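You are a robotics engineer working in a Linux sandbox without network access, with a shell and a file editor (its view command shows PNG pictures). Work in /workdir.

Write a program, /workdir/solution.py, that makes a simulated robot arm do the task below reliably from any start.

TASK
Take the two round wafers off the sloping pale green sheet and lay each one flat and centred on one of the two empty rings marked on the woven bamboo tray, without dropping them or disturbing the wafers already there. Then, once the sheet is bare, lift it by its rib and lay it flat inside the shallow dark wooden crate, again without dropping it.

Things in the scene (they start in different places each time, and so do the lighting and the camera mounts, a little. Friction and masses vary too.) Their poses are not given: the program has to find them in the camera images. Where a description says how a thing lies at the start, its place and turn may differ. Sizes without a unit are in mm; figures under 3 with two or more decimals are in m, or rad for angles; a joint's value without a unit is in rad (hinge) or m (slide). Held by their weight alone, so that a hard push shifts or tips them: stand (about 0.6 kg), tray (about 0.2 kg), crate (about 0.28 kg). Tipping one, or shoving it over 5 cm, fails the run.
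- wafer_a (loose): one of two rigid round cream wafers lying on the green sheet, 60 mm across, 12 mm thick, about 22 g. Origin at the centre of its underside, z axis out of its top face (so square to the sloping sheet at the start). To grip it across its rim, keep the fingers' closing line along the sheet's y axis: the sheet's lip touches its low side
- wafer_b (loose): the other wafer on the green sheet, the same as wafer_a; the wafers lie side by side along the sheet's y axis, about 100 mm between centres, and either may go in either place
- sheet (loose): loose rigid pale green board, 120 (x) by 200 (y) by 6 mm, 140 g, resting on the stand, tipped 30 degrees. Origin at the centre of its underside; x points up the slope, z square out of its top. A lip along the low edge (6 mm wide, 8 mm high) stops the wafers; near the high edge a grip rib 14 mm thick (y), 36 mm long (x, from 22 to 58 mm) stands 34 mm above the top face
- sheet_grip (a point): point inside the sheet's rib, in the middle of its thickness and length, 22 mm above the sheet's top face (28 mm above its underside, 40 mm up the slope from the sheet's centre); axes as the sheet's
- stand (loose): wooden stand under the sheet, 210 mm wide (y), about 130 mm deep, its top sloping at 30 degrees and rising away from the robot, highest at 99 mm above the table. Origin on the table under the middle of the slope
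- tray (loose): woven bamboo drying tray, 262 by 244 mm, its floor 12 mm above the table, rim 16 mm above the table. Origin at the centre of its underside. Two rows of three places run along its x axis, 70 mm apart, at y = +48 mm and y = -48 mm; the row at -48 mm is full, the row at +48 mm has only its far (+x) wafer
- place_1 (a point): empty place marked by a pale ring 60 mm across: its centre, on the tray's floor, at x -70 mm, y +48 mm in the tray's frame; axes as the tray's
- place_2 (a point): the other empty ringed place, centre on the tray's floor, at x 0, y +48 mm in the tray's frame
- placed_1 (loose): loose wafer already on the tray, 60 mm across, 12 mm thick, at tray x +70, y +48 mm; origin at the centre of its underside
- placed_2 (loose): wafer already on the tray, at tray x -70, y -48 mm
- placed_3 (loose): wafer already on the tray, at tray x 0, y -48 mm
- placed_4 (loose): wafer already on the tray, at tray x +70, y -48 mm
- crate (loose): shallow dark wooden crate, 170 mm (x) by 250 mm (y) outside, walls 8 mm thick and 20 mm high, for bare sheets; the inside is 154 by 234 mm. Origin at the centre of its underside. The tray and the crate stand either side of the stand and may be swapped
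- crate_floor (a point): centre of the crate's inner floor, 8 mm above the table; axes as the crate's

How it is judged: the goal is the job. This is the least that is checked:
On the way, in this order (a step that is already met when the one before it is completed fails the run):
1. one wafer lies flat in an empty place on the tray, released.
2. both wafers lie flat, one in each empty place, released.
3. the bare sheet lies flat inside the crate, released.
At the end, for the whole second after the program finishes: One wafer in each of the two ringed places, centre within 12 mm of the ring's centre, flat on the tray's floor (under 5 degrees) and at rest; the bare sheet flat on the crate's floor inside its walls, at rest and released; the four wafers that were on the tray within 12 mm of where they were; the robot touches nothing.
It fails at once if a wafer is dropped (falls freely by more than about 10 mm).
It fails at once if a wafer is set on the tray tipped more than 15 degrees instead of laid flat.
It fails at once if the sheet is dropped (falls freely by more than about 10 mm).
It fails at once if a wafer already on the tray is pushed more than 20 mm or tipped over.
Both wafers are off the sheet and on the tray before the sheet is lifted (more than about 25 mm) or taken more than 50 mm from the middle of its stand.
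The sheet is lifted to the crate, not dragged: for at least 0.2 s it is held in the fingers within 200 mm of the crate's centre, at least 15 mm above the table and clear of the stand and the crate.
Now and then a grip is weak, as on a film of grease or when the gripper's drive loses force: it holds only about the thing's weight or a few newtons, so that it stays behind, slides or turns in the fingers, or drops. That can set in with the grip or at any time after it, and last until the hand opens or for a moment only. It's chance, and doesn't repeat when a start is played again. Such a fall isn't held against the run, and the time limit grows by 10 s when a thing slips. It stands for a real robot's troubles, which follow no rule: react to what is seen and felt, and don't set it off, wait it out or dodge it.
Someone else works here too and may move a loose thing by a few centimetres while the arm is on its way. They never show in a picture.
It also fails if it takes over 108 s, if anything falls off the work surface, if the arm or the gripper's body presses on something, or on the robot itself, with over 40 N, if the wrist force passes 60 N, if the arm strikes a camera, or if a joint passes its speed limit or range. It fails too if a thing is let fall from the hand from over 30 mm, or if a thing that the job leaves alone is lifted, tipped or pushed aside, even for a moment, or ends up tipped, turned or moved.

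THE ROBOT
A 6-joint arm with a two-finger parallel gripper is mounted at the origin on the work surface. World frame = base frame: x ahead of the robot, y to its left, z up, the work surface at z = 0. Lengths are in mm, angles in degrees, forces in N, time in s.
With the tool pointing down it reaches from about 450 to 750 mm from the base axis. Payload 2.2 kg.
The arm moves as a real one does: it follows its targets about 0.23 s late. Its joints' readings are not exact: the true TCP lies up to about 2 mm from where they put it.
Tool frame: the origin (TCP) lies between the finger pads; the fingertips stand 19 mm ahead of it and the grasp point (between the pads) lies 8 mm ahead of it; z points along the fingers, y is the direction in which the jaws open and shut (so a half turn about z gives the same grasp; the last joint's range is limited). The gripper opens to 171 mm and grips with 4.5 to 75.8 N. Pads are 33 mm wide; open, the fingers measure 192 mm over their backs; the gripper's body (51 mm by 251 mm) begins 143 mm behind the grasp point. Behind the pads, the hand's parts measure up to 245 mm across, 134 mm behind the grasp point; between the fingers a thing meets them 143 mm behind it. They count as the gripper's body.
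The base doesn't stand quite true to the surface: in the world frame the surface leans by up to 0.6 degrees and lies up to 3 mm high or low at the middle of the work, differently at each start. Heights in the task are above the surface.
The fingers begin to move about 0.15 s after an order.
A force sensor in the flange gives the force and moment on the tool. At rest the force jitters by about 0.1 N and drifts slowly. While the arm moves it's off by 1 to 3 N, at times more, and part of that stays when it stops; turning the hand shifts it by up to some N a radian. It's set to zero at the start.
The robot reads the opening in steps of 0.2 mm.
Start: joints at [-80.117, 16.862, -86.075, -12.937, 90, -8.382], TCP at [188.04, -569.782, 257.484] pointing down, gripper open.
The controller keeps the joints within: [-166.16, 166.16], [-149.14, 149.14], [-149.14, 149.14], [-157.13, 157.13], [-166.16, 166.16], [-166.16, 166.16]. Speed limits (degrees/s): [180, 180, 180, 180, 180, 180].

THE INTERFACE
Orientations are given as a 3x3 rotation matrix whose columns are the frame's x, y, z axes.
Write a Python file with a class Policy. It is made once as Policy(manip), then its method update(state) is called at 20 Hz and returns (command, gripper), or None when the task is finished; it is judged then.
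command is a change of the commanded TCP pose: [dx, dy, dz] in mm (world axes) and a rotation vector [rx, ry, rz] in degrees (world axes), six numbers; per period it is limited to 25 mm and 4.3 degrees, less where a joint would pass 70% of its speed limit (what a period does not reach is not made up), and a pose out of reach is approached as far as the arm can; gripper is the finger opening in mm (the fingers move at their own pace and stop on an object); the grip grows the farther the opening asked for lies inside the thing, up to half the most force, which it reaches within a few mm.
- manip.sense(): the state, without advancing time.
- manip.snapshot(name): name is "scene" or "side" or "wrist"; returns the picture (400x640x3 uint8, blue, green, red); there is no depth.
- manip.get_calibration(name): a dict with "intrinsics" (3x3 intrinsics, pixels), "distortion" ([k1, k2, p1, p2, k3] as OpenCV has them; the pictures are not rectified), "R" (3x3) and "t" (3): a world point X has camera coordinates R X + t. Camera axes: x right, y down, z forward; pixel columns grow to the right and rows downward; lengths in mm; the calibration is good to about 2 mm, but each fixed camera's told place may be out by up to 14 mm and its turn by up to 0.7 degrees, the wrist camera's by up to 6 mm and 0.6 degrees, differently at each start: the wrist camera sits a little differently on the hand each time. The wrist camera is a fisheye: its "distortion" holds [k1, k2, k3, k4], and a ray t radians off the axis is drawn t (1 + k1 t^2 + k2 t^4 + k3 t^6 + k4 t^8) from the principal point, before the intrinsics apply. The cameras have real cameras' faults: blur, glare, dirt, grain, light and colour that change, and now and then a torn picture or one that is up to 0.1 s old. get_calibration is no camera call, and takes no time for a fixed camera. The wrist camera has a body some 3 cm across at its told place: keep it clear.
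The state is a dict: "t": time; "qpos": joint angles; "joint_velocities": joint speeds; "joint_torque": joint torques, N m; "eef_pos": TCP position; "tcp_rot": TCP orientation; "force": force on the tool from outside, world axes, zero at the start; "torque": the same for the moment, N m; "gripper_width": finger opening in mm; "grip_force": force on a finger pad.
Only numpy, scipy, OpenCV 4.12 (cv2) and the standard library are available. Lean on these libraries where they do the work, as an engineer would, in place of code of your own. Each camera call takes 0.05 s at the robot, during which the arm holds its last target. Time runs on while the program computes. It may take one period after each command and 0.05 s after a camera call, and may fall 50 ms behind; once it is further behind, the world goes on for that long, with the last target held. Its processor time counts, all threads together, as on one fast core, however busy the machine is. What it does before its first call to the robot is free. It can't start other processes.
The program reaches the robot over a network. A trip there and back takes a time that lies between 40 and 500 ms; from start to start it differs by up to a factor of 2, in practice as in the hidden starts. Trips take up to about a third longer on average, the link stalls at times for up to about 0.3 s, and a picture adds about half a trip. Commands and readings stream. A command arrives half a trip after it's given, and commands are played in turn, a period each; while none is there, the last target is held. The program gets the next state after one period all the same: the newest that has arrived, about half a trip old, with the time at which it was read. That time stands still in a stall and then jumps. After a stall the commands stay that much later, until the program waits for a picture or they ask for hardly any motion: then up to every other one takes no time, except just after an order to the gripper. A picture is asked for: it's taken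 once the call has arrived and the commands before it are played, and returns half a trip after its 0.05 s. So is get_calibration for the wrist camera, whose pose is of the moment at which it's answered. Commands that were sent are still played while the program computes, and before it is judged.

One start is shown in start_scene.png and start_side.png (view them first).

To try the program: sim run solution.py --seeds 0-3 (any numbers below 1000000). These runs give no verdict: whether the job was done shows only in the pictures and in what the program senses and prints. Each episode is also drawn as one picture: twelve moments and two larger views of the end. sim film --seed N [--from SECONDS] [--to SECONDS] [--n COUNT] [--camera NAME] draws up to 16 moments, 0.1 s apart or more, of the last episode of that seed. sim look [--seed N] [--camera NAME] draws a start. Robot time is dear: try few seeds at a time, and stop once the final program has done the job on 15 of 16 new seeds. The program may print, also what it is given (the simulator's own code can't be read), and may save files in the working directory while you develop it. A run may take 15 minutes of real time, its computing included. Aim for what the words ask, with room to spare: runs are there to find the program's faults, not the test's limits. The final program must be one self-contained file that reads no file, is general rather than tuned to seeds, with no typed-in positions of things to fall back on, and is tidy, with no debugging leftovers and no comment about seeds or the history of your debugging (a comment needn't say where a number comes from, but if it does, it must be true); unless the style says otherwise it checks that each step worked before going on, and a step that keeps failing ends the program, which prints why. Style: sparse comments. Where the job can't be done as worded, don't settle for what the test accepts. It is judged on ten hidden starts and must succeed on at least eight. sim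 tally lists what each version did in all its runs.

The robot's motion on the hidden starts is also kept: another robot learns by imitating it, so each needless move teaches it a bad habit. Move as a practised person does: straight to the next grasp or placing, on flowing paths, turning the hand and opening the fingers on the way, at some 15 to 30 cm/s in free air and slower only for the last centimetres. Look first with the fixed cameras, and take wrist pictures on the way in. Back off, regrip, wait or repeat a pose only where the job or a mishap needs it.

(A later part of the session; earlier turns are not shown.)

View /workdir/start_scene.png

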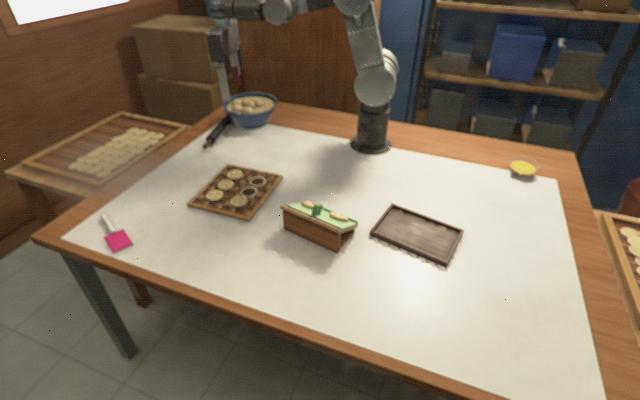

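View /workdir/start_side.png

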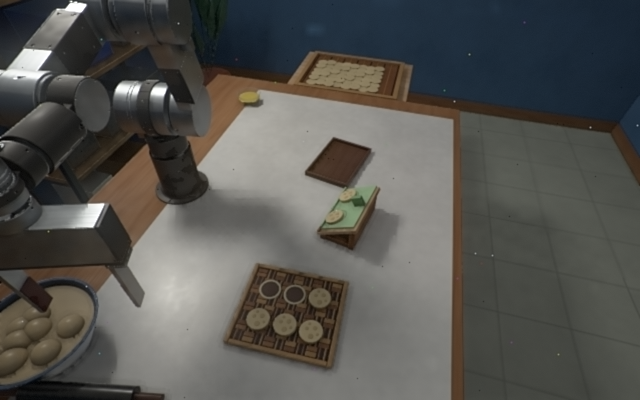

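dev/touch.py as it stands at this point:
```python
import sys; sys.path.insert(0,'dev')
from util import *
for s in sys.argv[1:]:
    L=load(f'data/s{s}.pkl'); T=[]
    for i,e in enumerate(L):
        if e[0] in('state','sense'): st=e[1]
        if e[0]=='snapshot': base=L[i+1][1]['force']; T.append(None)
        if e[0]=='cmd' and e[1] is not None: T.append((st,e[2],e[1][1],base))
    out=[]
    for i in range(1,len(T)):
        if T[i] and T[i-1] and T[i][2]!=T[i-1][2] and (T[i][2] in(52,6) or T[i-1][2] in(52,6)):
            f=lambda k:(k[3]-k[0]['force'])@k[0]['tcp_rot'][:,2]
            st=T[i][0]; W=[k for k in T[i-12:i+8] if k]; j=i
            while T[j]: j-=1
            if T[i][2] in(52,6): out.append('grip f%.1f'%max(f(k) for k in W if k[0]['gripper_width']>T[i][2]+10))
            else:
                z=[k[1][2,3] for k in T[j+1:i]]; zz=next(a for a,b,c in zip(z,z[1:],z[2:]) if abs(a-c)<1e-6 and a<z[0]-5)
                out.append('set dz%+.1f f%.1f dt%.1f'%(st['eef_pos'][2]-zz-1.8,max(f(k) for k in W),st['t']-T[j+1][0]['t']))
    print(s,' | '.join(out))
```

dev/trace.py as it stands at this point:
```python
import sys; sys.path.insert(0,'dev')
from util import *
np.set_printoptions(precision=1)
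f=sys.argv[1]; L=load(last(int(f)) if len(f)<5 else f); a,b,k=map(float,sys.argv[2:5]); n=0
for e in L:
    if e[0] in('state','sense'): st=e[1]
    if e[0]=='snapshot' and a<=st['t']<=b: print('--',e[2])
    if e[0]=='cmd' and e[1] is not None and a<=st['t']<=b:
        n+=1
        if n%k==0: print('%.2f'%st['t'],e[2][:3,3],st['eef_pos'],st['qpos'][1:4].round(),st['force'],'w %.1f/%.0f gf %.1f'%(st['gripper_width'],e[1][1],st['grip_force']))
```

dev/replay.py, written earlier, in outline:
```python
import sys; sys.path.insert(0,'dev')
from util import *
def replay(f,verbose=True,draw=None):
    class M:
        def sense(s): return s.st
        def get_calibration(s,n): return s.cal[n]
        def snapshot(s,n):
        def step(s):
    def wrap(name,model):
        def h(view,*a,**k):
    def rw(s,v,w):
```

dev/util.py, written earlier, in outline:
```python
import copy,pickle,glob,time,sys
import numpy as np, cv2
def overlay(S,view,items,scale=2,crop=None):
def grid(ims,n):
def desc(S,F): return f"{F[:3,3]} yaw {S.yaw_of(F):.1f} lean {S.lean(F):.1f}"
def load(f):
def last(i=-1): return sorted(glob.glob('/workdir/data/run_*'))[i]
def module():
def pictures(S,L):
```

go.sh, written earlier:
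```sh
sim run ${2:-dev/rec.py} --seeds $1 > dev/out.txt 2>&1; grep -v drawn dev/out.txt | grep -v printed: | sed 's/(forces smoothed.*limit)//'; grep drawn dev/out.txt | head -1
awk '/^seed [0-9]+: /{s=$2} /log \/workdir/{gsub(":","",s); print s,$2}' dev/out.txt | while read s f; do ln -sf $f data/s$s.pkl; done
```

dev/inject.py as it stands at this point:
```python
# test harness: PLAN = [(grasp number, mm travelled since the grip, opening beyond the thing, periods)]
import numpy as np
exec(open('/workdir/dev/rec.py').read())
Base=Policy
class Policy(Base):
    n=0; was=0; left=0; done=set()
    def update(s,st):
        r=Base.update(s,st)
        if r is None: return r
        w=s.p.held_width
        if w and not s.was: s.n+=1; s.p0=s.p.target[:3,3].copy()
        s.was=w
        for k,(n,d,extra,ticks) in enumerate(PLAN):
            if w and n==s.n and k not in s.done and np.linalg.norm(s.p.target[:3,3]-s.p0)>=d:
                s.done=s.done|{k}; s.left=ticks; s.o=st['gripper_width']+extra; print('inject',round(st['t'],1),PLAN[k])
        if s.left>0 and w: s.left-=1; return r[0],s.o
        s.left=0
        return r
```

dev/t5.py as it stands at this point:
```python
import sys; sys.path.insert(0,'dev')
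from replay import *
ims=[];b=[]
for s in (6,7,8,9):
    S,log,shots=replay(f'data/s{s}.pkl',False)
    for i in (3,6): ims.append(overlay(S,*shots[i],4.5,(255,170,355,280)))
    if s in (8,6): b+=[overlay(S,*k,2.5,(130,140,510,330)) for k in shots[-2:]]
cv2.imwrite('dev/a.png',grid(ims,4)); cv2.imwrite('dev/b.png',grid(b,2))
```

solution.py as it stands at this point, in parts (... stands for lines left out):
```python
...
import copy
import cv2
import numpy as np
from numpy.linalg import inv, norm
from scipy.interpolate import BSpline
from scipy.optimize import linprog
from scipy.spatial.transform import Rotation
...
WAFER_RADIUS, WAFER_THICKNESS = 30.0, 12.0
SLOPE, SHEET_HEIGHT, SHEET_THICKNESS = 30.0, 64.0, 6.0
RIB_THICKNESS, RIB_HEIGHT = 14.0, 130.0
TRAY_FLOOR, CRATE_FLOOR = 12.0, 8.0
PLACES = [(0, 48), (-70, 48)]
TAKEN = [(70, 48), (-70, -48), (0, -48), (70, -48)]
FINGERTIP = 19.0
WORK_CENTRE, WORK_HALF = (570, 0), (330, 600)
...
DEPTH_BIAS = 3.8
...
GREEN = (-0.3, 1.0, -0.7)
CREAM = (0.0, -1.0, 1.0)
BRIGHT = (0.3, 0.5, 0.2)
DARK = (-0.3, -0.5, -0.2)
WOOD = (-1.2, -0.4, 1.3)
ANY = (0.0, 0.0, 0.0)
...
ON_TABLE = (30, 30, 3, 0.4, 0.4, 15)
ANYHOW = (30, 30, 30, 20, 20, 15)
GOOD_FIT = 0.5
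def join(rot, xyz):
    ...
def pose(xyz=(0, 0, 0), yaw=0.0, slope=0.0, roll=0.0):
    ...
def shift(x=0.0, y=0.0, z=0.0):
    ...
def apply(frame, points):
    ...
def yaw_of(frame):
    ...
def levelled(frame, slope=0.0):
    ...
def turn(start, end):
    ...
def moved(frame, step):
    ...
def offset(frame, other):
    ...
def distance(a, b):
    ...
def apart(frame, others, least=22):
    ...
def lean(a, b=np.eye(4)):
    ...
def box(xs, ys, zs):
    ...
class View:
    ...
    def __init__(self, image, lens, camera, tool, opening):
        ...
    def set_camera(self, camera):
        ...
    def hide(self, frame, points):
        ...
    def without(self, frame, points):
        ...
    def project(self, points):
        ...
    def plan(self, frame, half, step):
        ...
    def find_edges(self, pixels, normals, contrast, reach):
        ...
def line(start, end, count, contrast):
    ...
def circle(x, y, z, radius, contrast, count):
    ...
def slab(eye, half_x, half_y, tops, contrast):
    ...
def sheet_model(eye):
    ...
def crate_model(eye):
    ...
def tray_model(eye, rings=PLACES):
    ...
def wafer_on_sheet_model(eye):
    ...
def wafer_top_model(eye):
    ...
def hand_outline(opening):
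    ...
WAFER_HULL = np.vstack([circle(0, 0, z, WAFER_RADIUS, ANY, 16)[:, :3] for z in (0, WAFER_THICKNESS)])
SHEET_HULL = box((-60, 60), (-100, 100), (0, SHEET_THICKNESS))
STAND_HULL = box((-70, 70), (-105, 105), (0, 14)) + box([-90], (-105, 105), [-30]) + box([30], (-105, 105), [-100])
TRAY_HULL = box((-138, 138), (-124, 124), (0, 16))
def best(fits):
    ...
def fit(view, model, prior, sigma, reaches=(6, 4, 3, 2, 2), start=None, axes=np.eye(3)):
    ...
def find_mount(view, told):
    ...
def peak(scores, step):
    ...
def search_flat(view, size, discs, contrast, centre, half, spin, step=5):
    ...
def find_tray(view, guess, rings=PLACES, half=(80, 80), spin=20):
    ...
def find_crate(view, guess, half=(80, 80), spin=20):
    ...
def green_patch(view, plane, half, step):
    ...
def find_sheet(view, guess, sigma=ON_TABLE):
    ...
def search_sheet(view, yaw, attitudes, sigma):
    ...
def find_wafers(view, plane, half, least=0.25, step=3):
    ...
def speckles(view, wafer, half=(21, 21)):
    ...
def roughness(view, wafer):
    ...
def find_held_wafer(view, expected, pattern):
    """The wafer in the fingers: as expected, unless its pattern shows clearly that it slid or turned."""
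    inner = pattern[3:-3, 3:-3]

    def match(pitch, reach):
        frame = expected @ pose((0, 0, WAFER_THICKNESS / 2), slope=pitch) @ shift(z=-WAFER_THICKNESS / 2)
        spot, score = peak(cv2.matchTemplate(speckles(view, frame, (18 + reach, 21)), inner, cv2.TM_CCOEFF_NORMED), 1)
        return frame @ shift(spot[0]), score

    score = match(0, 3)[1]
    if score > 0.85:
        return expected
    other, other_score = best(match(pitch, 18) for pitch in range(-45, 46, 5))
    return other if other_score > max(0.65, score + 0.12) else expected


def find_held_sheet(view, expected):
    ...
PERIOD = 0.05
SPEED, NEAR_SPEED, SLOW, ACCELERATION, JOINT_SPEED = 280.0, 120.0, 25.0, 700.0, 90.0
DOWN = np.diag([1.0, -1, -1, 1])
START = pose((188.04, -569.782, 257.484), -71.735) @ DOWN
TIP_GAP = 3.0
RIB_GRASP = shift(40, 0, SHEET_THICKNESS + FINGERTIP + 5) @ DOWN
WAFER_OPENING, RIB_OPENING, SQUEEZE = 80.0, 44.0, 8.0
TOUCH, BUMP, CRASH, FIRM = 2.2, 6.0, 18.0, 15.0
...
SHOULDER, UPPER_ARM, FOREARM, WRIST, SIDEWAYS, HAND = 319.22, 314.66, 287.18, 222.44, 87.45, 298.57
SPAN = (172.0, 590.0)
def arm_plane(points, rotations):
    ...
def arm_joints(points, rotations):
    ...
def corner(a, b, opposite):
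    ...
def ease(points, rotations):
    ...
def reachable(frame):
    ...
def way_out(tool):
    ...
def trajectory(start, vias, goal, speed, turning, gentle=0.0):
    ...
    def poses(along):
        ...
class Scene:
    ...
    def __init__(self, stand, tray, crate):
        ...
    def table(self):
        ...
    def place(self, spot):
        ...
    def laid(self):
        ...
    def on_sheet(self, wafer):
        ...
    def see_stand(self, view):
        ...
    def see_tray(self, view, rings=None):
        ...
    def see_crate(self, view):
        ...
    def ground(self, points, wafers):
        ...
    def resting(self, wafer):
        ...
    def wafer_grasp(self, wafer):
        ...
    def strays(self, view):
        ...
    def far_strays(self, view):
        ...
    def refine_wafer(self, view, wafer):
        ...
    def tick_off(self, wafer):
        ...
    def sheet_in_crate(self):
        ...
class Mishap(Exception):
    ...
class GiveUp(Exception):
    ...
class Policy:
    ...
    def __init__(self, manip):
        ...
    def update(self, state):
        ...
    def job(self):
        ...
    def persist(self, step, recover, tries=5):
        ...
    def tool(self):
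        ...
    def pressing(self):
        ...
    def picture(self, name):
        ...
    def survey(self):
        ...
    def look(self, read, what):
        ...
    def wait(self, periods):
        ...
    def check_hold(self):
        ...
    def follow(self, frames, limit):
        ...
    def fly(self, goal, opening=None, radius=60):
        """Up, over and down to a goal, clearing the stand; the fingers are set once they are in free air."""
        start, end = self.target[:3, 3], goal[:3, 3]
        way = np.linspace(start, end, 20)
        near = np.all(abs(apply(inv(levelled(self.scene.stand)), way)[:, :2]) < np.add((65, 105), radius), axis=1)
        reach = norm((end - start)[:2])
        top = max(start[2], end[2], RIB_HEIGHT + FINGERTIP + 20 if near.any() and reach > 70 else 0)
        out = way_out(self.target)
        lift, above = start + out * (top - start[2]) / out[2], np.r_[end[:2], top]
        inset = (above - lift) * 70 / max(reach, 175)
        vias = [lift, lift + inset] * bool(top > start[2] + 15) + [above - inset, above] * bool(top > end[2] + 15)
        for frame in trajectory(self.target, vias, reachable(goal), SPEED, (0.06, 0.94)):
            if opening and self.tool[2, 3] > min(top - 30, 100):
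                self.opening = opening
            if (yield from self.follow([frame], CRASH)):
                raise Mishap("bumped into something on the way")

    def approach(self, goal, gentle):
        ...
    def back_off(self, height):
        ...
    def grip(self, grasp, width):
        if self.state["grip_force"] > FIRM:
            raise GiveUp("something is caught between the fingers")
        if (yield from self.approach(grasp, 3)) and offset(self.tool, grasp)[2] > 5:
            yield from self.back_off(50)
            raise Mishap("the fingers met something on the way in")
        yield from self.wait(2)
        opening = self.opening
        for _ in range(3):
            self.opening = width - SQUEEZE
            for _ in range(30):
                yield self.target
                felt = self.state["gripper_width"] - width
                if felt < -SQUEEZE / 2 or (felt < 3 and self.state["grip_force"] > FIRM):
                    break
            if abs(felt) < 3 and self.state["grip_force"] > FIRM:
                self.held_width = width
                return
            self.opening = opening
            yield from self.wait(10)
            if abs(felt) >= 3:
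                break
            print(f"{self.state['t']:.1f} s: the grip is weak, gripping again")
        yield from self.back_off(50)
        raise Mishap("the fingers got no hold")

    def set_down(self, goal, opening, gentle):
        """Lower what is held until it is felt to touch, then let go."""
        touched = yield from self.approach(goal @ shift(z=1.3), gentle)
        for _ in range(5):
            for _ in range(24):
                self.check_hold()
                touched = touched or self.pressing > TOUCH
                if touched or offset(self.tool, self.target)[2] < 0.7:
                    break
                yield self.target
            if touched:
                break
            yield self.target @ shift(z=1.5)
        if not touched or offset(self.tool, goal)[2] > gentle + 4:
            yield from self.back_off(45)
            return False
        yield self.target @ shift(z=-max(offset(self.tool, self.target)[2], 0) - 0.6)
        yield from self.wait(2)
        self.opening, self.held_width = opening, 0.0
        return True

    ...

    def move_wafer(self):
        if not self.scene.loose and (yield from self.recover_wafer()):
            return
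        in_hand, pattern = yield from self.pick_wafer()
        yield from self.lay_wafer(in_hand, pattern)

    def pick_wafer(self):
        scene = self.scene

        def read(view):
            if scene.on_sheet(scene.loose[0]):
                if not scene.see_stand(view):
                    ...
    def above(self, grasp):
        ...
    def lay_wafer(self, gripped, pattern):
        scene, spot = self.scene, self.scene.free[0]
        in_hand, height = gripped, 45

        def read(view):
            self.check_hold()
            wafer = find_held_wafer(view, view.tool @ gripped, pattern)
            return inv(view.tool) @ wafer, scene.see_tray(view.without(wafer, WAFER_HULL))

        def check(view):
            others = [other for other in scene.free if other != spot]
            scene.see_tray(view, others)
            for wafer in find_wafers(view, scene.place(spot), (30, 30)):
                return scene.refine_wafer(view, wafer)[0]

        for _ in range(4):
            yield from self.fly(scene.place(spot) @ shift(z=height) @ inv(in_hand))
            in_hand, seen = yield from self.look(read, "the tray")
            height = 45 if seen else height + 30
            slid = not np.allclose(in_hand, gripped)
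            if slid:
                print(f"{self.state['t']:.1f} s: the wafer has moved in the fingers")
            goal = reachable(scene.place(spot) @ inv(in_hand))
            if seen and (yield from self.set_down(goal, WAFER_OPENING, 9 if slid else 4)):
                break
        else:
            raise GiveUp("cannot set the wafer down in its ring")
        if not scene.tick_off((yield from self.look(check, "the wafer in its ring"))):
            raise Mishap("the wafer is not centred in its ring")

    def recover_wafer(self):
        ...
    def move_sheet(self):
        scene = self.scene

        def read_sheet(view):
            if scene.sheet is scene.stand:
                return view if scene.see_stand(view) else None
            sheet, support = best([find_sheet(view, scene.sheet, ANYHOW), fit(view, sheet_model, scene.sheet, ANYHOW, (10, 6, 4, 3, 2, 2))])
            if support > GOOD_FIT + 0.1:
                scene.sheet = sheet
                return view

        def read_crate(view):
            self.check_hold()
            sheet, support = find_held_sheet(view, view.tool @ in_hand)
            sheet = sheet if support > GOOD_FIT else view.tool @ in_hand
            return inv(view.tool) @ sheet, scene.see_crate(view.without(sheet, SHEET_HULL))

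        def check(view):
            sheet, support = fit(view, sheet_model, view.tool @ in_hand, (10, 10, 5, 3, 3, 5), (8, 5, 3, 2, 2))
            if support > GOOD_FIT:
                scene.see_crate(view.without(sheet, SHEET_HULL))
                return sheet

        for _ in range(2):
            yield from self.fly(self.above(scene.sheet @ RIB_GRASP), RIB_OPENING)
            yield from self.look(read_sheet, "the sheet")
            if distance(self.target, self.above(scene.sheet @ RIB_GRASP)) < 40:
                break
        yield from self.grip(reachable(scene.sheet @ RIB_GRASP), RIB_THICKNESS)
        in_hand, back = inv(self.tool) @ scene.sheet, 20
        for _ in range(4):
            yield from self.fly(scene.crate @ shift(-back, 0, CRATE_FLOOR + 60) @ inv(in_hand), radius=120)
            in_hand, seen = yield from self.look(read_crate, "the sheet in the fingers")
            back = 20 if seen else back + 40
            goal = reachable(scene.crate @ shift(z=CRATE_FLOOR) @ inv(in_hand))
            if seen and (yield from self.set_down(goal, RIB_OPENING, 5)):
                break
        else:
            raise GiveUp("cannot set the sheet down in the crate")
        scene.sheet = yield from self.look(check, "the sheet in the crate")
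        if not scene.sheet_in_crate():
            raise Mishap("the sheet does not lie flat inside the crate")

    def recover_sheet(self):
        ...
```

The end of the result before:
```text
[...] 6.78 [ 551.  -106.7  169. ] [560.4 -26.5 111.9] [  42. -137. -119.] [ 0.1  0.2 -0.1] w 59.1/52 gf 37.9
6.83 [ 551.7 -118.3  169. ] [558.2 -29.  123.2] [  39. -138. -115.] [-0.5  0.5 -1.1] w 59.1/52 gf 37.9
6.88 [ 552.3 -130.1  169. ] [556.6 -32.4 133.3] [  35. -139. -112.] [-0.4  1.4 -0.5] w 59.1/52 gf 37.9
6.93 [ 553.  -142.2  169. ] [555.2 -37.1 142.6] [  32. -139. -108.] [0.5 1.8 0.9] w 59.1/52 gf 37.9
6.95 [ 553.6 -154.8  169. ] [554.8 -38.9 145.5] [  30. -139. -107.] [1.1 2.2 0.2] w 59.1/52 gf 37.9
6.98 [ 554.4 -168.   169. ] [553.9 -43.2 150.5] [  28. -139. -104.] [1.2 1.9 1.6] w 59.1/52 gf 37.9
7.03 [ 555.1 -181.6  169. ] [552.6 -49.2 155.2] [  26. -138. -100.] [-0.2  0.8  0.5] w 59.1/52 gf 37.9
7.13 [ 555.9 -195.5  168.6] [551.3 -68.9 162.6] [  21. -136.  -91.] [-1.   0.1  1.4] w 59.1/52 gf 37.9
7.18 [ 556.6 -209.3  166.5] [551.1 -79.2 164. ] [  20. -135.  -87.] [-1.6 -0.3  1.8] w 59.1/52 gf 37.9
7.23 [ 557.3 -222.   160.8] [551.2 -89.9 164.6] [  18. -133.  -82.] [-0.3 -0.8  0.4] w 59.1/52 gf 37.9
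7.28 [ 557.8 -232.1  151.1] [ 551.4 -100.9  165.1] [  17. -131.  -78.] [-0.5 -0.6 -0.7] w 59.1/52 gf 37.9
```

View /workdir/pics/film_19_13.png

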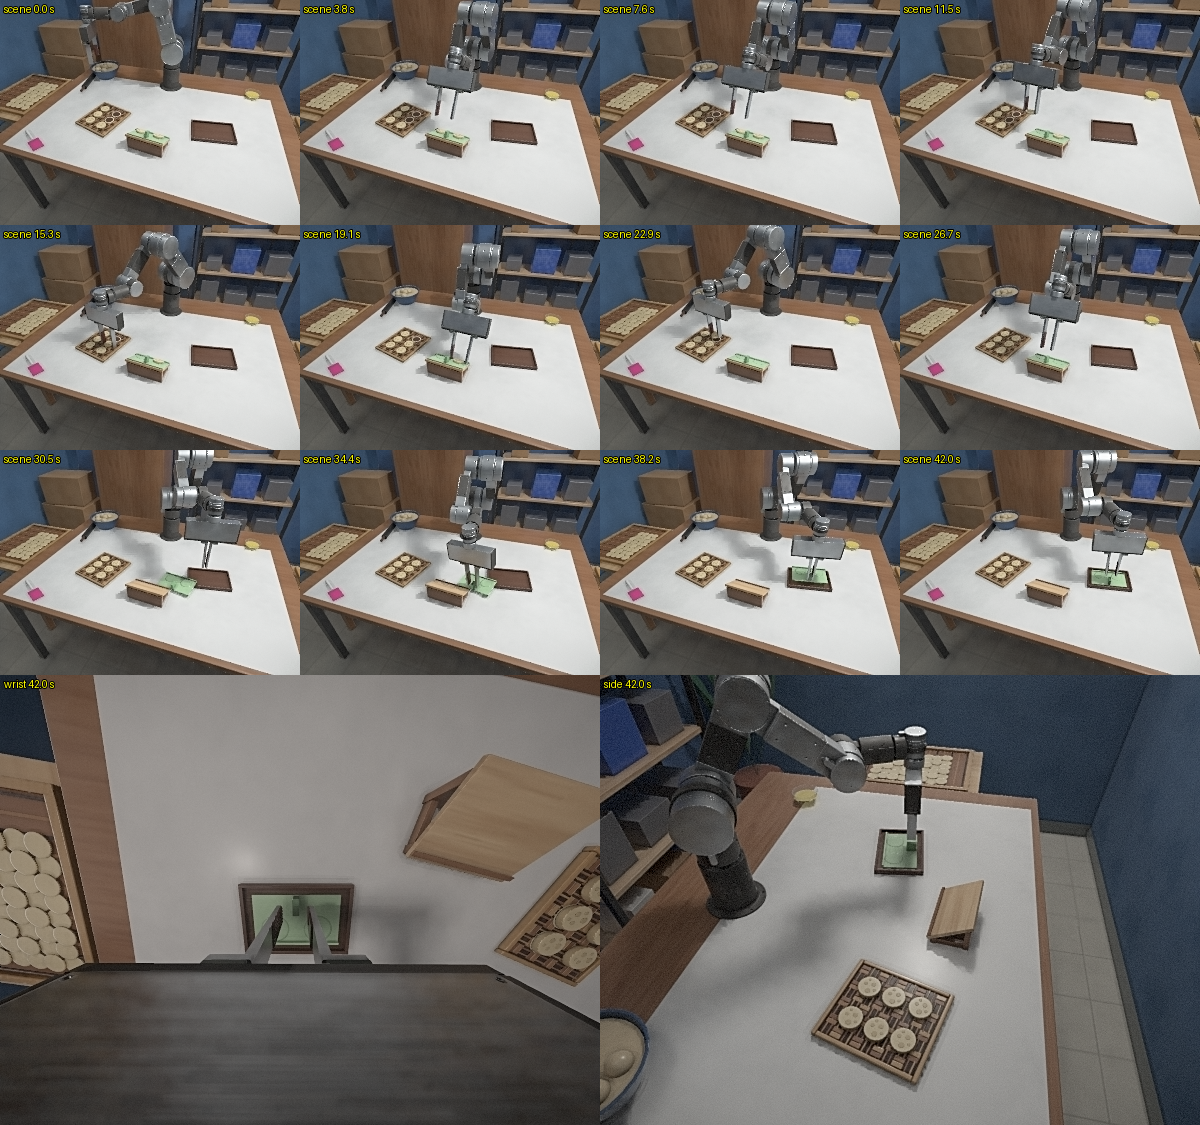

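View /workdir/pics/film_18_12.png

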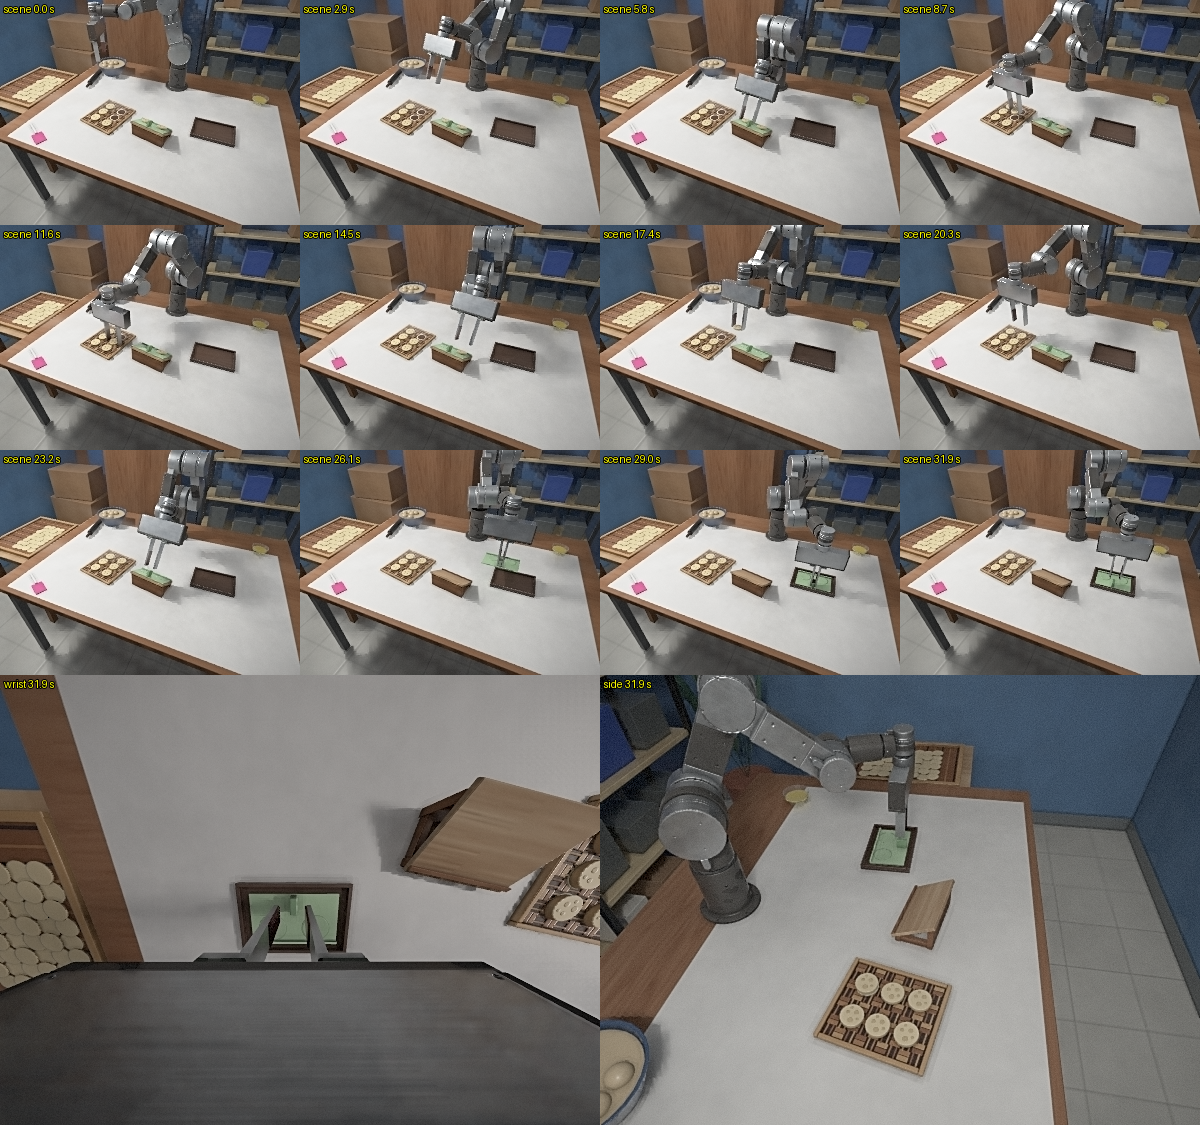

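```bash
cd /workdir; python3 - <<'E'
s=open('solution.py').read()
def R(a,b):
    global s
    assert s.count(a)==1,a
    s=s.replace(a,b)
R('''        return frame @ shift(spot[0]), score
''','''        return frame @ shift(spot[0]), score - abs(pitch) / 1000
''')
R("    other, other_score = best(match(pitch, 18) for pitch in range(-45, 46, 5))","    # Turns past the one that faces the camera look the same as smaller ones.\n    other, other_score = best(match(pitch, 18) for pitch in range(-20, 46, 5))")
R("max(0.65, score + 0.12)","max(0.6, score + 0.1)")
R('''                raise Mishap("bumped into something on the way")
''','''                yield from self.back_off(50)
                if self.held_width:
                    return
                raise Mishap("bumped into something on the way")
''')
R('''            if seen and (yield from self.set_down(goal, WAFER_OPENING, 9 if slid else 4)):''','''            if seen and self.lined_up(goal) and (yield from self.set_down(goal, WAFER_OPENING, 9 if slid else 4)):''')
R('''            if seen and (yield from self.set_down(goal, RIB_OPENING, 5)):''','''            droop = CRATE_FLOOR - apply(inv(scene.crate) @ goal @ in_hand, SHEET_HULL)[:, 2].min()
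            if seen and self.lined_up(goal) and (yield from self.set_down(goal, RIB_OPENING, 5 + droop)):''')
R('''    def set_down(''','''    def lined_up(self, goal):
        return norm((goal - self.target)[:2, 3]) < 90 and lean(goal, self.target) < 8

    def set_down(''')
R("        in_hand, back = inv(self.tool) @ scene.sheet, 20\n        for _ in range(4):","        in_hand, back = inv(self.tool) @ scene.sheet, 20\n        for _ in range(5):")
R("        for _ in range(4):\n            yield from self.fly(scene.place","        for _ in range(5):\n            yield from self.fly(scene.place")
open('solution.py','w').write(s)
E
python3 dev/touch.py 12 13; python3 dev/trace.py data/s12.pkl 9.3 11.6 2
cat > dev/twist.py <<'E'
# test harness: grips at a wrong angle behind the policy's back, as if the thing had turned in the fingers
exec(open('/workdir/dev/rec.py').read())
import numpy as np
g=S.Policy.grip; cnt=[0]
def grip(self,grasp,width):
    a,dx,up=TW[cnt[0]] if cnt[0]<len(TW) else (0,0,0); cnt[0]+=1
    piv=S.shift(z=16); real=grasp@S.shift(dx,0,-up)@piv@S.pose(slope=a)@S.inv(piv)
    yield from g(self,real,width)
    self.state=dict(self.state,eef_pos=grasp[:3,3],tcp_rot=grasp[:3,:3])
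S.Policy.grip=grip
E
(echo "TW=[(-18,0,3),(0,-6,3),(-22,0,5)]"; cat dev/twist.py) > dev/tw_a.py; bash dev/go.sh 14 dev/tw_a.py; python3 dev/replay.py data/s14.pkl
```

```text
12 grip f1.2 | set dz-2.0 f6.9 dt2.2 | grip f0.7 | grip f2.0 | set dz+0.4 f8.8 dt1.7
13 grip f0.8 | set dz+8.1 f3.0 dt2.2 | grip f0.8 | set dz-0.2 f6.1 dt1.6 | grip f0.8 | set dz+0.3 f7.1 dt1.4 | grip f1.7 | set dz+56.0 f2.2 dt3.3 | grip f1.6 | set dz-0.8 f5.4 dt1.8
9.35 [ 570.8 -258.4   37.5] [ 568.6 -256.7   56. ] [ 39. -98. -47.] [-0.4 -0.5 -0.6] w 59.1/52 gf 37.9
9.42 [ 570.8 -258.4   37.5] [ 568.9 -257.    50.3] [ 40. -98. -48.] [-0.6 -0.7 -0.7] w 59.1/52 gf 37.9
9.53 [ 570.8 -258.4   37.5] [ 569.9 -257.7   44.6] [ 41. -98. -49.] [ 0.3 -0.8 -0.3] w 59.1/52 gf 37.9
9.65 [ 570.8 -258.4   37.5] [ 570.7 -258.2   40.9] [ 41. -98. -49.] [-0.2 -0.2  0.2] w 59.1/52 gf 37.9
9.73 [ 570.8 -258.4   37.5] [ 570.8 -258.3   39.4] [ 42. -98. -50.] [-0.5 -0.5  0.3] w 59.1/52 gf 37.9
9.84 [ 570.8 -258.4   37.5] [ 571.1 -258.5   38.6] [ 42. -98. -50.] [-0.3 -0.5  0.2] w 59.1/52 gf 37.9
9.93 [ 570.8 -258.4   37.5] [ 571.2 -258.5   38.3] [ 42. -98. -50.] [-0.5 -0.7  0.4] w 59.1/52 gf 37.9
10.03 [ 570.8 -258.4   36. ] [ 571.2 -258.5   38.1] [ 42. -98. -50.] [-0.2 -0.6  0.1] w 59.1/52 gf 37.9
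10.14 [ 570.8 -258.4   36. ] [ 571.1 -258.5   37.9] [ 42. -98. -50.] [-0.1 -0.6 -0.1] w 59.1/52 gf 37.9
10.24 [ 570.8 -258.4   36. ] [ 571.1 -258.5   37.8] [ 42. -98. -50.] [ 0.  -0.4 -0.2] w 59.1/52 gf 37.9
10.35 [ 570.8 -258.4   36. ] [ 571.1 -258.5   37.7] [ 42. -98. -50.] [-0.1 -0.2 -0.4] w 59.1/52 gf 37.9
10.45 [ 570.8 -258.4   36. ] [ 571.3 -258.6   37.4] [ 42. -98. -50.] [-0.  -0.4  0.4] w 59.1/52 gf 37.9
10.54 [ 570.8 -258.4   37.8] [ 571.6 -258.8   37.2] [ 42. -98. -50.] [-0.8 -0.1  3.4] w 59.1/52 gf 37.9
10.59 [ 570.8 -258.4   37.8] [ 571.7 -258.9   37.2] [ 42. -98. -50.] [-0.7  0.1  4.1] w 59.1/52 gf 37.9
10.73 [ 570.8 -258.4   37.8] [ 571.8 -259.    37.2] [ 42. -98. -50.] [-1.1  0.2  6. ] w 59.1/80 gf 37.9
10.85 [ 570.8 -258.4   37.8] [ 571.8 -259.    37.2] [ 42. -98. -50.] [-0.9 -0.3  6. ] w 59.1/80 gf 37.9
-- wrist
11.38 [ 570.8 -258.4   38.9] [ 570.1 -258.    36.9] [ 42. -98. -50.] [-0.4 -1.1  0.2] w 79.5/80 gf 0.0
11.54 [ 570.8 -258.3   45.4] [ 570.2 -258.1   37.2] [ 42. -98. -50.] [-0.1 -1.1  0.4] w 79.9/80 gf 0.0
seed 14: ran (36.4 s, 0.51 s of it while the program computed)
  peaks : {'wrist_N': 16.72, 'joint_speed': 0.5}
    log /workdir/data/run_1799221771.43_8238.pkl
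    20.8 s: the wafer has moved in the fingers
    done: both wafers are in their rings and the sheet is in the crate
1 run
seed 14 drawn, picture: /workdir/pics/film_20_14.png
side 0.3 qd 0.2
    find_sheet       [662.43 -55.83  63.72] yaw 1.8 lean 30.0 s 0.85 15ms
    find_tray        [467.65 354.91  -6.04] yaw 6.9 lean 0.8 s 0.87 66ms
    find_crate       [ 472.37 -311.56   -7.69] yaw -12.0 lean 0.6 s 1.00 45ms
wrist 3.8 qd 1.7
    mount [ 1.04 -1.28 -1.77] 0.82
    find_sheet       [667.19 -47.35  66.49] yaw 1.2 lean 29.9 s 1.00 13ms
    wafer            [-25.09 -49.77   5.99] yaw -0.0 lean 0.0 s 0.92 0ms
wrist 9.1 qd 1.3
    find_held_wafer  [458.07 401.89  55.08] yaw 6.8 lean 18.1 s -1.00 45ms
    find_tray        [474.54 369.02  -1.01] yaw 5.9 lean 0.2 s 0.90 68ms
wrist 11.4 qd 0.3
wrist 13.1 qd 0.6
    find_tray        [472.92 368.08  -0.02] yaw 5.8 lean 0.2 s 0.88 67ms
    wafer            [-0.73 47.9  11.98] yaw -0.0 lean 0.0 s 0.94 0ms
wrist 16.1 qd 1.3
    find_sheet       [665.63 -46.52  67.52] yaw 1.1 lean 30.0 s 1.00 13ms
    wafer            [-24.87  53.29   5.99] yaw 0.0 lean 0.0 s 0.92 0ms
wrist 20.8 qd 1.0
wrist 22.6 qd 0.5
    find_held_wafer  [397.56 408.42  12.67] yaw 5.7 lean 4.8 s -1.00 2ms
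    find_tray        [473.86 367.63   0.9 ] yaw 5.8 lean 0.4 s 0.81 67ms
  >> 24.5 s: it slipped out of the fingers
wrist 25.8 qd 1.0
wrist 30.5 qd 3.0
    find_sheet       [665.63 -46.52  67.52] yaw 1.1 lean 30.0 s 0.00 1ms
    find_tray        [475.35 359.7   -3.37] yaw 6.0 lean 0.8 s 0.75 66ms
  >> (log ran out)
```

```bash
cd /workdir; python3 dev/trace.py data/s14.pkl 8.8 13.4 3; python3 dev/trace.py data/s14.pkl 30 37 5; sim film --seed 14 --from 9 --to 13 --n 8 --camera wrist
```

View /workdir/pics/film_20_14.png

```text
9.26 [463.8 406.2  76.8] [461.8 402.5  79.4] [  35. -100.  -44.] [ 0.5 -0.2 -0.2] w 58.7/52 gf 37.9
9.41 [468.1 414.5  64.2] [461.9 402.6  79.2] [  35. -100.  -44.] [ 0.2 -0.1  0. ] w 58.7/52 gf 37.9
9.56 [469.1 416.5  47.7] [462.9 404.   78.7] [ 35. -99. -44.] [-0.4  0.  -0. ] w 58.7/52 gf 37.9
9.70 [469.2 416.6  37.8] [466.1 409.7  73.8] [ 36. -98. -45.] [0.3 0.1 1. ] w 58.7/52 gf 37.9
9.86 [469.2 416.6  33.4] [467.6 414.1  58.1] [ 39. -97. -46.] [ 0.7  0.4 -0.8] w 58.7/52 gf 37.9
10.01 [469.2 416.6  32. ] [468.  415.3  44.4] [ 41. -97. -48.] [-1.1 -0.6  0.9] w 58.7/52 gf 37.9
10.15 [469.2 416.6  36.7] [471.  417.8  40.6] [ 42. -97. -49.] [-0.7 -0.5  7.9] w 58.7/52 gf 37.9
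10.30 [469.2 416.6  55.2] [470.8 418.   36.2] [ 42. -97. -50.] [-0.8  0.3  6.9] w 58.9/52 gf 37.9
10.46 [469.2 416.6  73. ] [470.9 418.   35.7] [ 43. -97. -50.] [0.7 1.7 4.7] w 58.9/52 gf 37.9
10.61 [469.2 416.6  77. ] [467.3 415.4  40.5] [ 41. -97. -48.] [-0.4 -0.3 -2.6] w 58.9/52 gf 37.9
10.75 [469.1 416.6  78.2] [470.  417.1  60.2] [ 39. -97. -46.] [ 1.   1.  -0.3] w 58.9/52 gf 37.9
10.91 [469.1 416.6  78.3] [470.4 417.4  73.7] [ 37. -96. -44.] [0.8 0.8 1.1] w 58.9/52 gf 37.9
11.06 [469.1 416.6  78.3] [468.9 416.3  75.6] [ 37. -96. -43.] [ 0.7  0.6 -0.8] w 58.9/52 gf 37.9
-- wrist
11.52 [468.6 416.2  73.9] [469.  416.5  78.1] [ 37. -96. -43.] [ 0.2  0.2 -1. ] w 58.9/52 gf 37.9
11.68 [468.2 415.8  58.1] [469.  416.6  78.2] [ 37. -96. -43.] [ 0.7  0.3 -0.9] w 58.9/52 gf 37.9
11.82 [468.2 415.7  43.4] [469.3 416.8  78.3] [ 37. -96. -43.] [ 0.7 -0.3 -1.1] w 58.9/52 gf 37.9
11.97 [468.2 415.7  36. ] [469.8 417.2  71.6] [ 38. -97. -45.] [0.5 0.  0.7] w 58.9/52 gf 37.9
12.12 [468.2 415.7  32.6] [467.8 415.8  55.6] [ 39. -97. -46.] [0.3 0.7 0.2] w 58.9/52 gf 37.9
12.28 [468.2 415.7  32.1] [467.5 415.6  42.5] [ 41. -97. -48.] [ 0.4  0.1 -0.4] w 58.9/52 gf 37.9
12.43 [468.2 415.7  37.5] [468.4 416.3  36.9] [ 42. -97. -49.] [0.2 0.1 3.4] w 58.9/52 gf 37.9
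12.57 [468.2 415.7  37.5] [469.6 417.   35.6] [ 42. -97. -50.] [-0.5 -0.1  6.9] w 58.9/80 gf 37.9
12.71 [468.2 415.7  37.5] [469.9 417.2  35.3] [ 42. -97. -50.] [0.1 0.3 6.9] w 58.9/80 gf 37.9
-- wrist
13.20 [468.2 415.7  40.9] [467.7 415.5  36.8] [ 42. -97. -49.] [ 0.5  1.  -0.3] w 79.7/80 gf 0.0
13.36 [468.2 415.4  58.2] [467.8 415.5  37.1] [ 42. -97. -49.] [ 0.3  0.9 -0.1] w 79.9/80 gf 0.0
-- wrist
30.56 [ 491.7 -315.4   98.4] [ 492.1 -314.8   99.6] [  28. -106.  -44.] [ 0.8  0.2 -1.5] w 13.9/6 gf 37.9
30.81 [ 491.  -314.5   99.5] [ 491.9 -315.4   98.4] [  28. -106.  -44.] [ 1.   0.3 -1.6] w 13.9/6 gf 37.9
31.05 [ 490.3 -313.5  100.8] [ 492.1 -315.5   98.7] [  28. -108.  -47.] [ 0.4  0.2 -1.1] w 13.9/6 gf 37.9
31.27 [ 489.6 -312.7  102. ] [ 492.5 -315.7  100. ] [  27. -115.  -59.] [ 0.1  1.2 -2.2] w 13.9/6 gf 37.9
31.56 [ 489.5 -312.4  102.3] [ 490.5 -314.9  100.6] [  30. -124.  -78.] [-0.2  0.6 -1.5] w 13.9/6 gf 37.9
-- wrist
32.09 [ 492.5 -312.6   98.9] [ 489.8 -312.8  102.8] [  31. -127.  -85.] [ 0.6  0.3 -1.8] w 13.9/6 gf 37.9
32.35 [ 502.  -313.7   72.8] [ 489.7 -312.6  102. ] [  31. -128.  -85.] [ 0.1  0.2 -1.3] w 13.9/6 gf 37.9
32.60 [ 506.5 -314.6   50.1] [ 497.4 -313.8   89.3] [  35. -126.  -88.] [ 0.8  0.4 -0.8] w 13.9/6 gf 37.9
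32.85 [ 507.8 -314.9   42.8] [ 503.1 -314.2   61.6] [  42. -125.  -95.] [ 0.2 -0.2 -3.2] w 13.9/6 gf 37.9
33.09 [ 508.  -314.9   42. ] [ 506.4 -314.7   47.3] [  45. -124.  -97.] [ 0.6  0.2 -2.2] w 13.9/6 gf 37.9
33.35 [ 508.  -314.9   42. ] [ 508.  -315.1   43.2] [  47. -124.  -98.] [ 0.2  0.5 -1.5] w 13.9/6 gf 37.9
33.60 [ 507.5 -314.8   43.3] [ 508.4 -315.4   43. ] [  47. -124.  -98.] [-0.1  0.4  0.4] w 13.9/6 gf 37.9
33.85 [ 507.5 -314.8   43.3] [ 508.4 -315.4   42.9] [  47. -124.  -98.] [-0.3  0.5  1.4] w 13.9/44 gf 37.9
-- wrist
34.33 [ 507.5 -314.8   52.7] [ 507.6 -314.5   43.2] [  46. -124.  -98.] [0.5 0.2 0.4] w 43.2/44 gf 0.0
34.60 [ 507.5 -314.8   91.8] [ 507.5 -314.7   44.3] [  46. -124.  -98.] [ 0.8 -0.4 -0.2] w 44.0/44 gf 0.0
34.85 [ 507.5 -314.8  103.3] [ 506.9 -314.3   58.8] [  43. -124.  -95.] [ 0.4  0.3 -2.1] w 44.0/44 gf 0.0
picture: /workdir/pics/part_1_14.png
```

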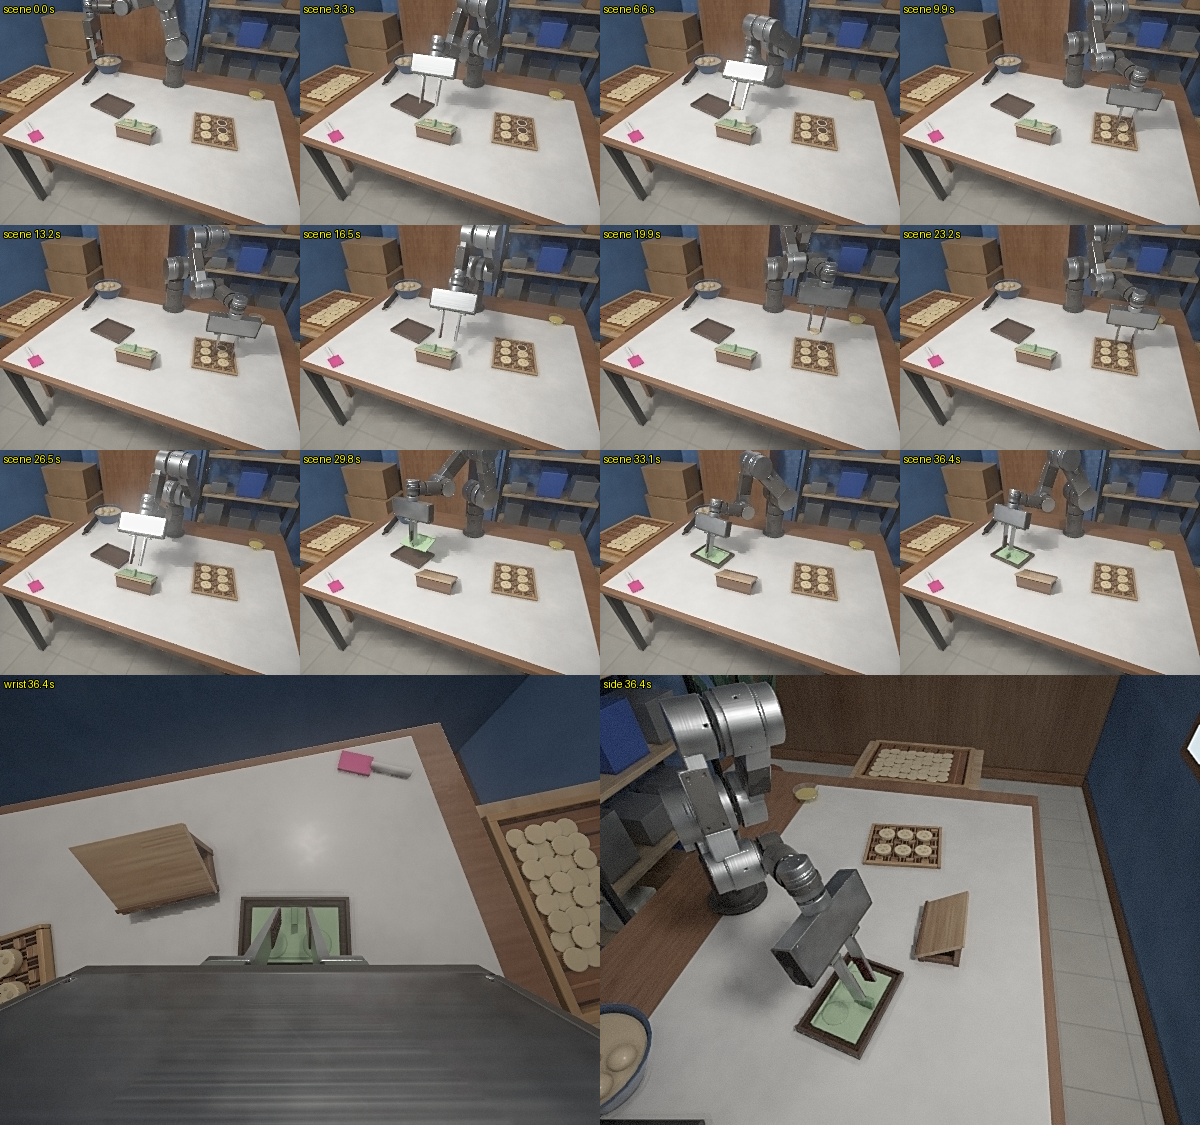

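```bash
cd /workdir; cat > dev/t10.py <<'E'
import sys; sys.path.insert(0,'dev')
import replay as rp
from util import *
orig=rp.module; cases=[]; cur=[None]
def mod():
    S=orig(); g=S.find_held_wafer; sp=S.speckles; lastp=[None]
    def spk(view,wafer,half=(21,21)):
        if half==(21,21) and sys._getframe(1).f_code.co_name=='pick_wafer': lastp[0]=(view,wafer)
        return sp(view,wafer,half)
    S.speckles=spk
    def h(view,expected,pattern):
        cases.append((cur[0],lastp[0][0].__dict__,lastp[0][1],view.__dict__,expected)); return g(view,expected,pattern)
    S.find_held_wafer=h
    if cur[0]=='14':
        gr=S.Policy.grip
        def grip(self,grasp,width):
            yield from gr(self,grasp,width); self.state=dict(self.state,eef_pos=grasp[:3,3],tcp_rot=grasp[:3,:3])
        S.Policy.grip=grip
    return S
rp.module=mod
for s in sys.argv[1:]: cur[0]=s; rp.replay(f'data/s{s}.pkl',False)
pickle.dump(cases,open('data/cases.pkl','wb')); print([c[0] for c in cases])
E
python3 dev/t10.py 3 9 10 11 12 13 14
cat > dev/t11.py <<'E'
import sys; sys.path.insert(0,'dev')
from util import *
S=module(); globals().update({k:v for k,v in S.__dict__.items() if not k.startswith('__')})
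def V(d): v=View.__new__(View); v.__dict__.update(d); return v
C=pickle.load(open('data/cases.pkl','rb')); ims=[]
for w,lo,hi,cl,half in (((1.5,0,-.7),1,4,.05,18),((1,0,-1),1,4,.03,21),((1,0,-.8),.8,2.5,.015,21),((1,0,0),.8,1.8,.015,22)):
  def spk(view,wafer,h):
    im=np.log(np.maximum(view.plan(wafer@shift(z=12),h,1)[0],.02))@np.float32(w)
    return np.clip(cv2.GaussianBlur(im,(0,0),lo)-cv2.GaussianBlur(im,(0,0),hi),-cl,cl)
  print(w,lo,hi)
  for s,v0,w0,v1,e in C:
    v0,v1=V(v0),V(v1); pat=spk(v0,w0,(half+3,half+3))[3:-3,3:-3]; r=[]
    mask=np.float32(np.hypot(*np.meshgrid(*[np.arange(-half,half+1)]*2))<25)
    for p in range(-20,21,5):
        f=e@pose((0,0,6),slope=p)@shift(z=-6); r.append(cv2.matchTemplate(spk(v1,f,(half+12,half+2)),pat,cv2.TM_CCOEFF_NORMED,mask=mask).max())
    print(s,np.round(np.array(r)*100).astype(int),np.argmax(r)*5-20)
for s,v0,w0,v1,e in C[-6:]: ims.append(overlay(S,V(v1),[(wafer_top_model,e)],4,(255,170,355,280)))
cv2.imwrite('dev/a.png',grid(ims,3))
E
python3 dev/t11.py
```

View /workdir/dev/a.png

```text
['3', '9', '9', '10', '10', '11', '11', '12', '13', '13', '14', '14', '14']
(1.5, 0, -0.7) 1 4
3 [56 56 58 58 61 61 60 56 51] 0
9 [55 54 56 56 57 57 55 51 46] 0
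9 [59 59 59 59 59 57 55 51 46] -10
10 [80 80 82 82 85 84 84 79 73] 0
10 [85 85 87 88 90 90 89 85 79] 0
11 [83 84 85 86 87 85 84 78 70] 0
11 [82 84 84 86 87 86 85 82 77] 0
12 [78 77 78 77 78 76 74 70 66] -10
13 [59 60 61 62 63 64 64 62 60] 5
13 [50 51 52 55 57 59 60 59 57] 10
14 [83 83 83 82 80 79 76 71 64] -15
14 [83 83 84 83 83 81 78 73 66] -10
14 [81 81 82 83 83 85 84 79 73] 5
(1, 0, -1) 1 4
3 [79 79 80 81 82 82 80 77 70] 5
9 [49 50 51 51 52 52 51 49 45] 0
9 [41 43 44 45 47 49 49 48 46] 10
10 [83 83 85 86 88 88 86 82 75] 0
10 [72 74 75 79 82 85 85 82 74] 5
11 [77 78 80 80 83 82 81 77 70] 0
11 [75 77 79 83 86 88 88 83 76] 10
12 [82 81 83 84 86 86 84 78 71] 0
13 [86 87 88 90 90 90 86 82 75] 0
13 [69 70 71 75 77 82 82 81 74] 10
14 [86 86 87 87 86 84 80 74 67] -5
14 [88 87 89 88 88 85 82 76 69] -10
14 [77 77 79 80 82 85 85 83 77] 10
(1, 0, -0.8) 0.8 2.5
3 [69 68 70 70 72 70 67 61 52] 0
9 [59 61 62 65 66 65 64 58 51] 0
9 [54 54 56 56 58 58 55 51 43] 0
10 [80 80 83 84 88 87 85 78 70] 0
10 [77 77 80 82 86 86 85 79 70] 5
11 [77 78 80 81 84 82 79 71 60] 0
11 [76 77 80 81 85 85 82 76 67] 0
12 [81 80 82 82 84 81 76 68 59] 0
13 [76 78 78 82 82 82 77 72 63] 0
13 [69 69 71 74 76 78 75 70 61] 5
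14 [83 85 83 83 80 77 70 63 55] -15
14 [85 86 86 85 85 80 75 67 58] -10
14 [80 79 82 83 85 87 84 77 68] 5
(1, 0, 0) 0.8 1.8
3 [57 57 59 60 62 58 55 46 37] 0
9 [48 50 51 53 54 54 51 47 40] 5
9 [52 52 53 53 54 52 47 41 34] 0
10 [66 67 70 72 76 74 73 65 55] 0
10 [72 70 74 75 80 78 76 68 58] 0
11 [73 75 77 79 81 78 73 62 50] 0
11 [66 66 69 70 73 72 68 61 51] 0
12 [70 70 72 71 73 69 64 56 48] 0
13 [57 59 59 62 63 62 57 52 47] 0
13 [52 52 53 54 56 56 52 48 43] 0
14 [72 73 71 70 66 60 53 45 39] -15
14 [73 76 75 76 72 68 59 51 44] -15
14 [72 71 73 74 74 75 70 61 51] 5
```

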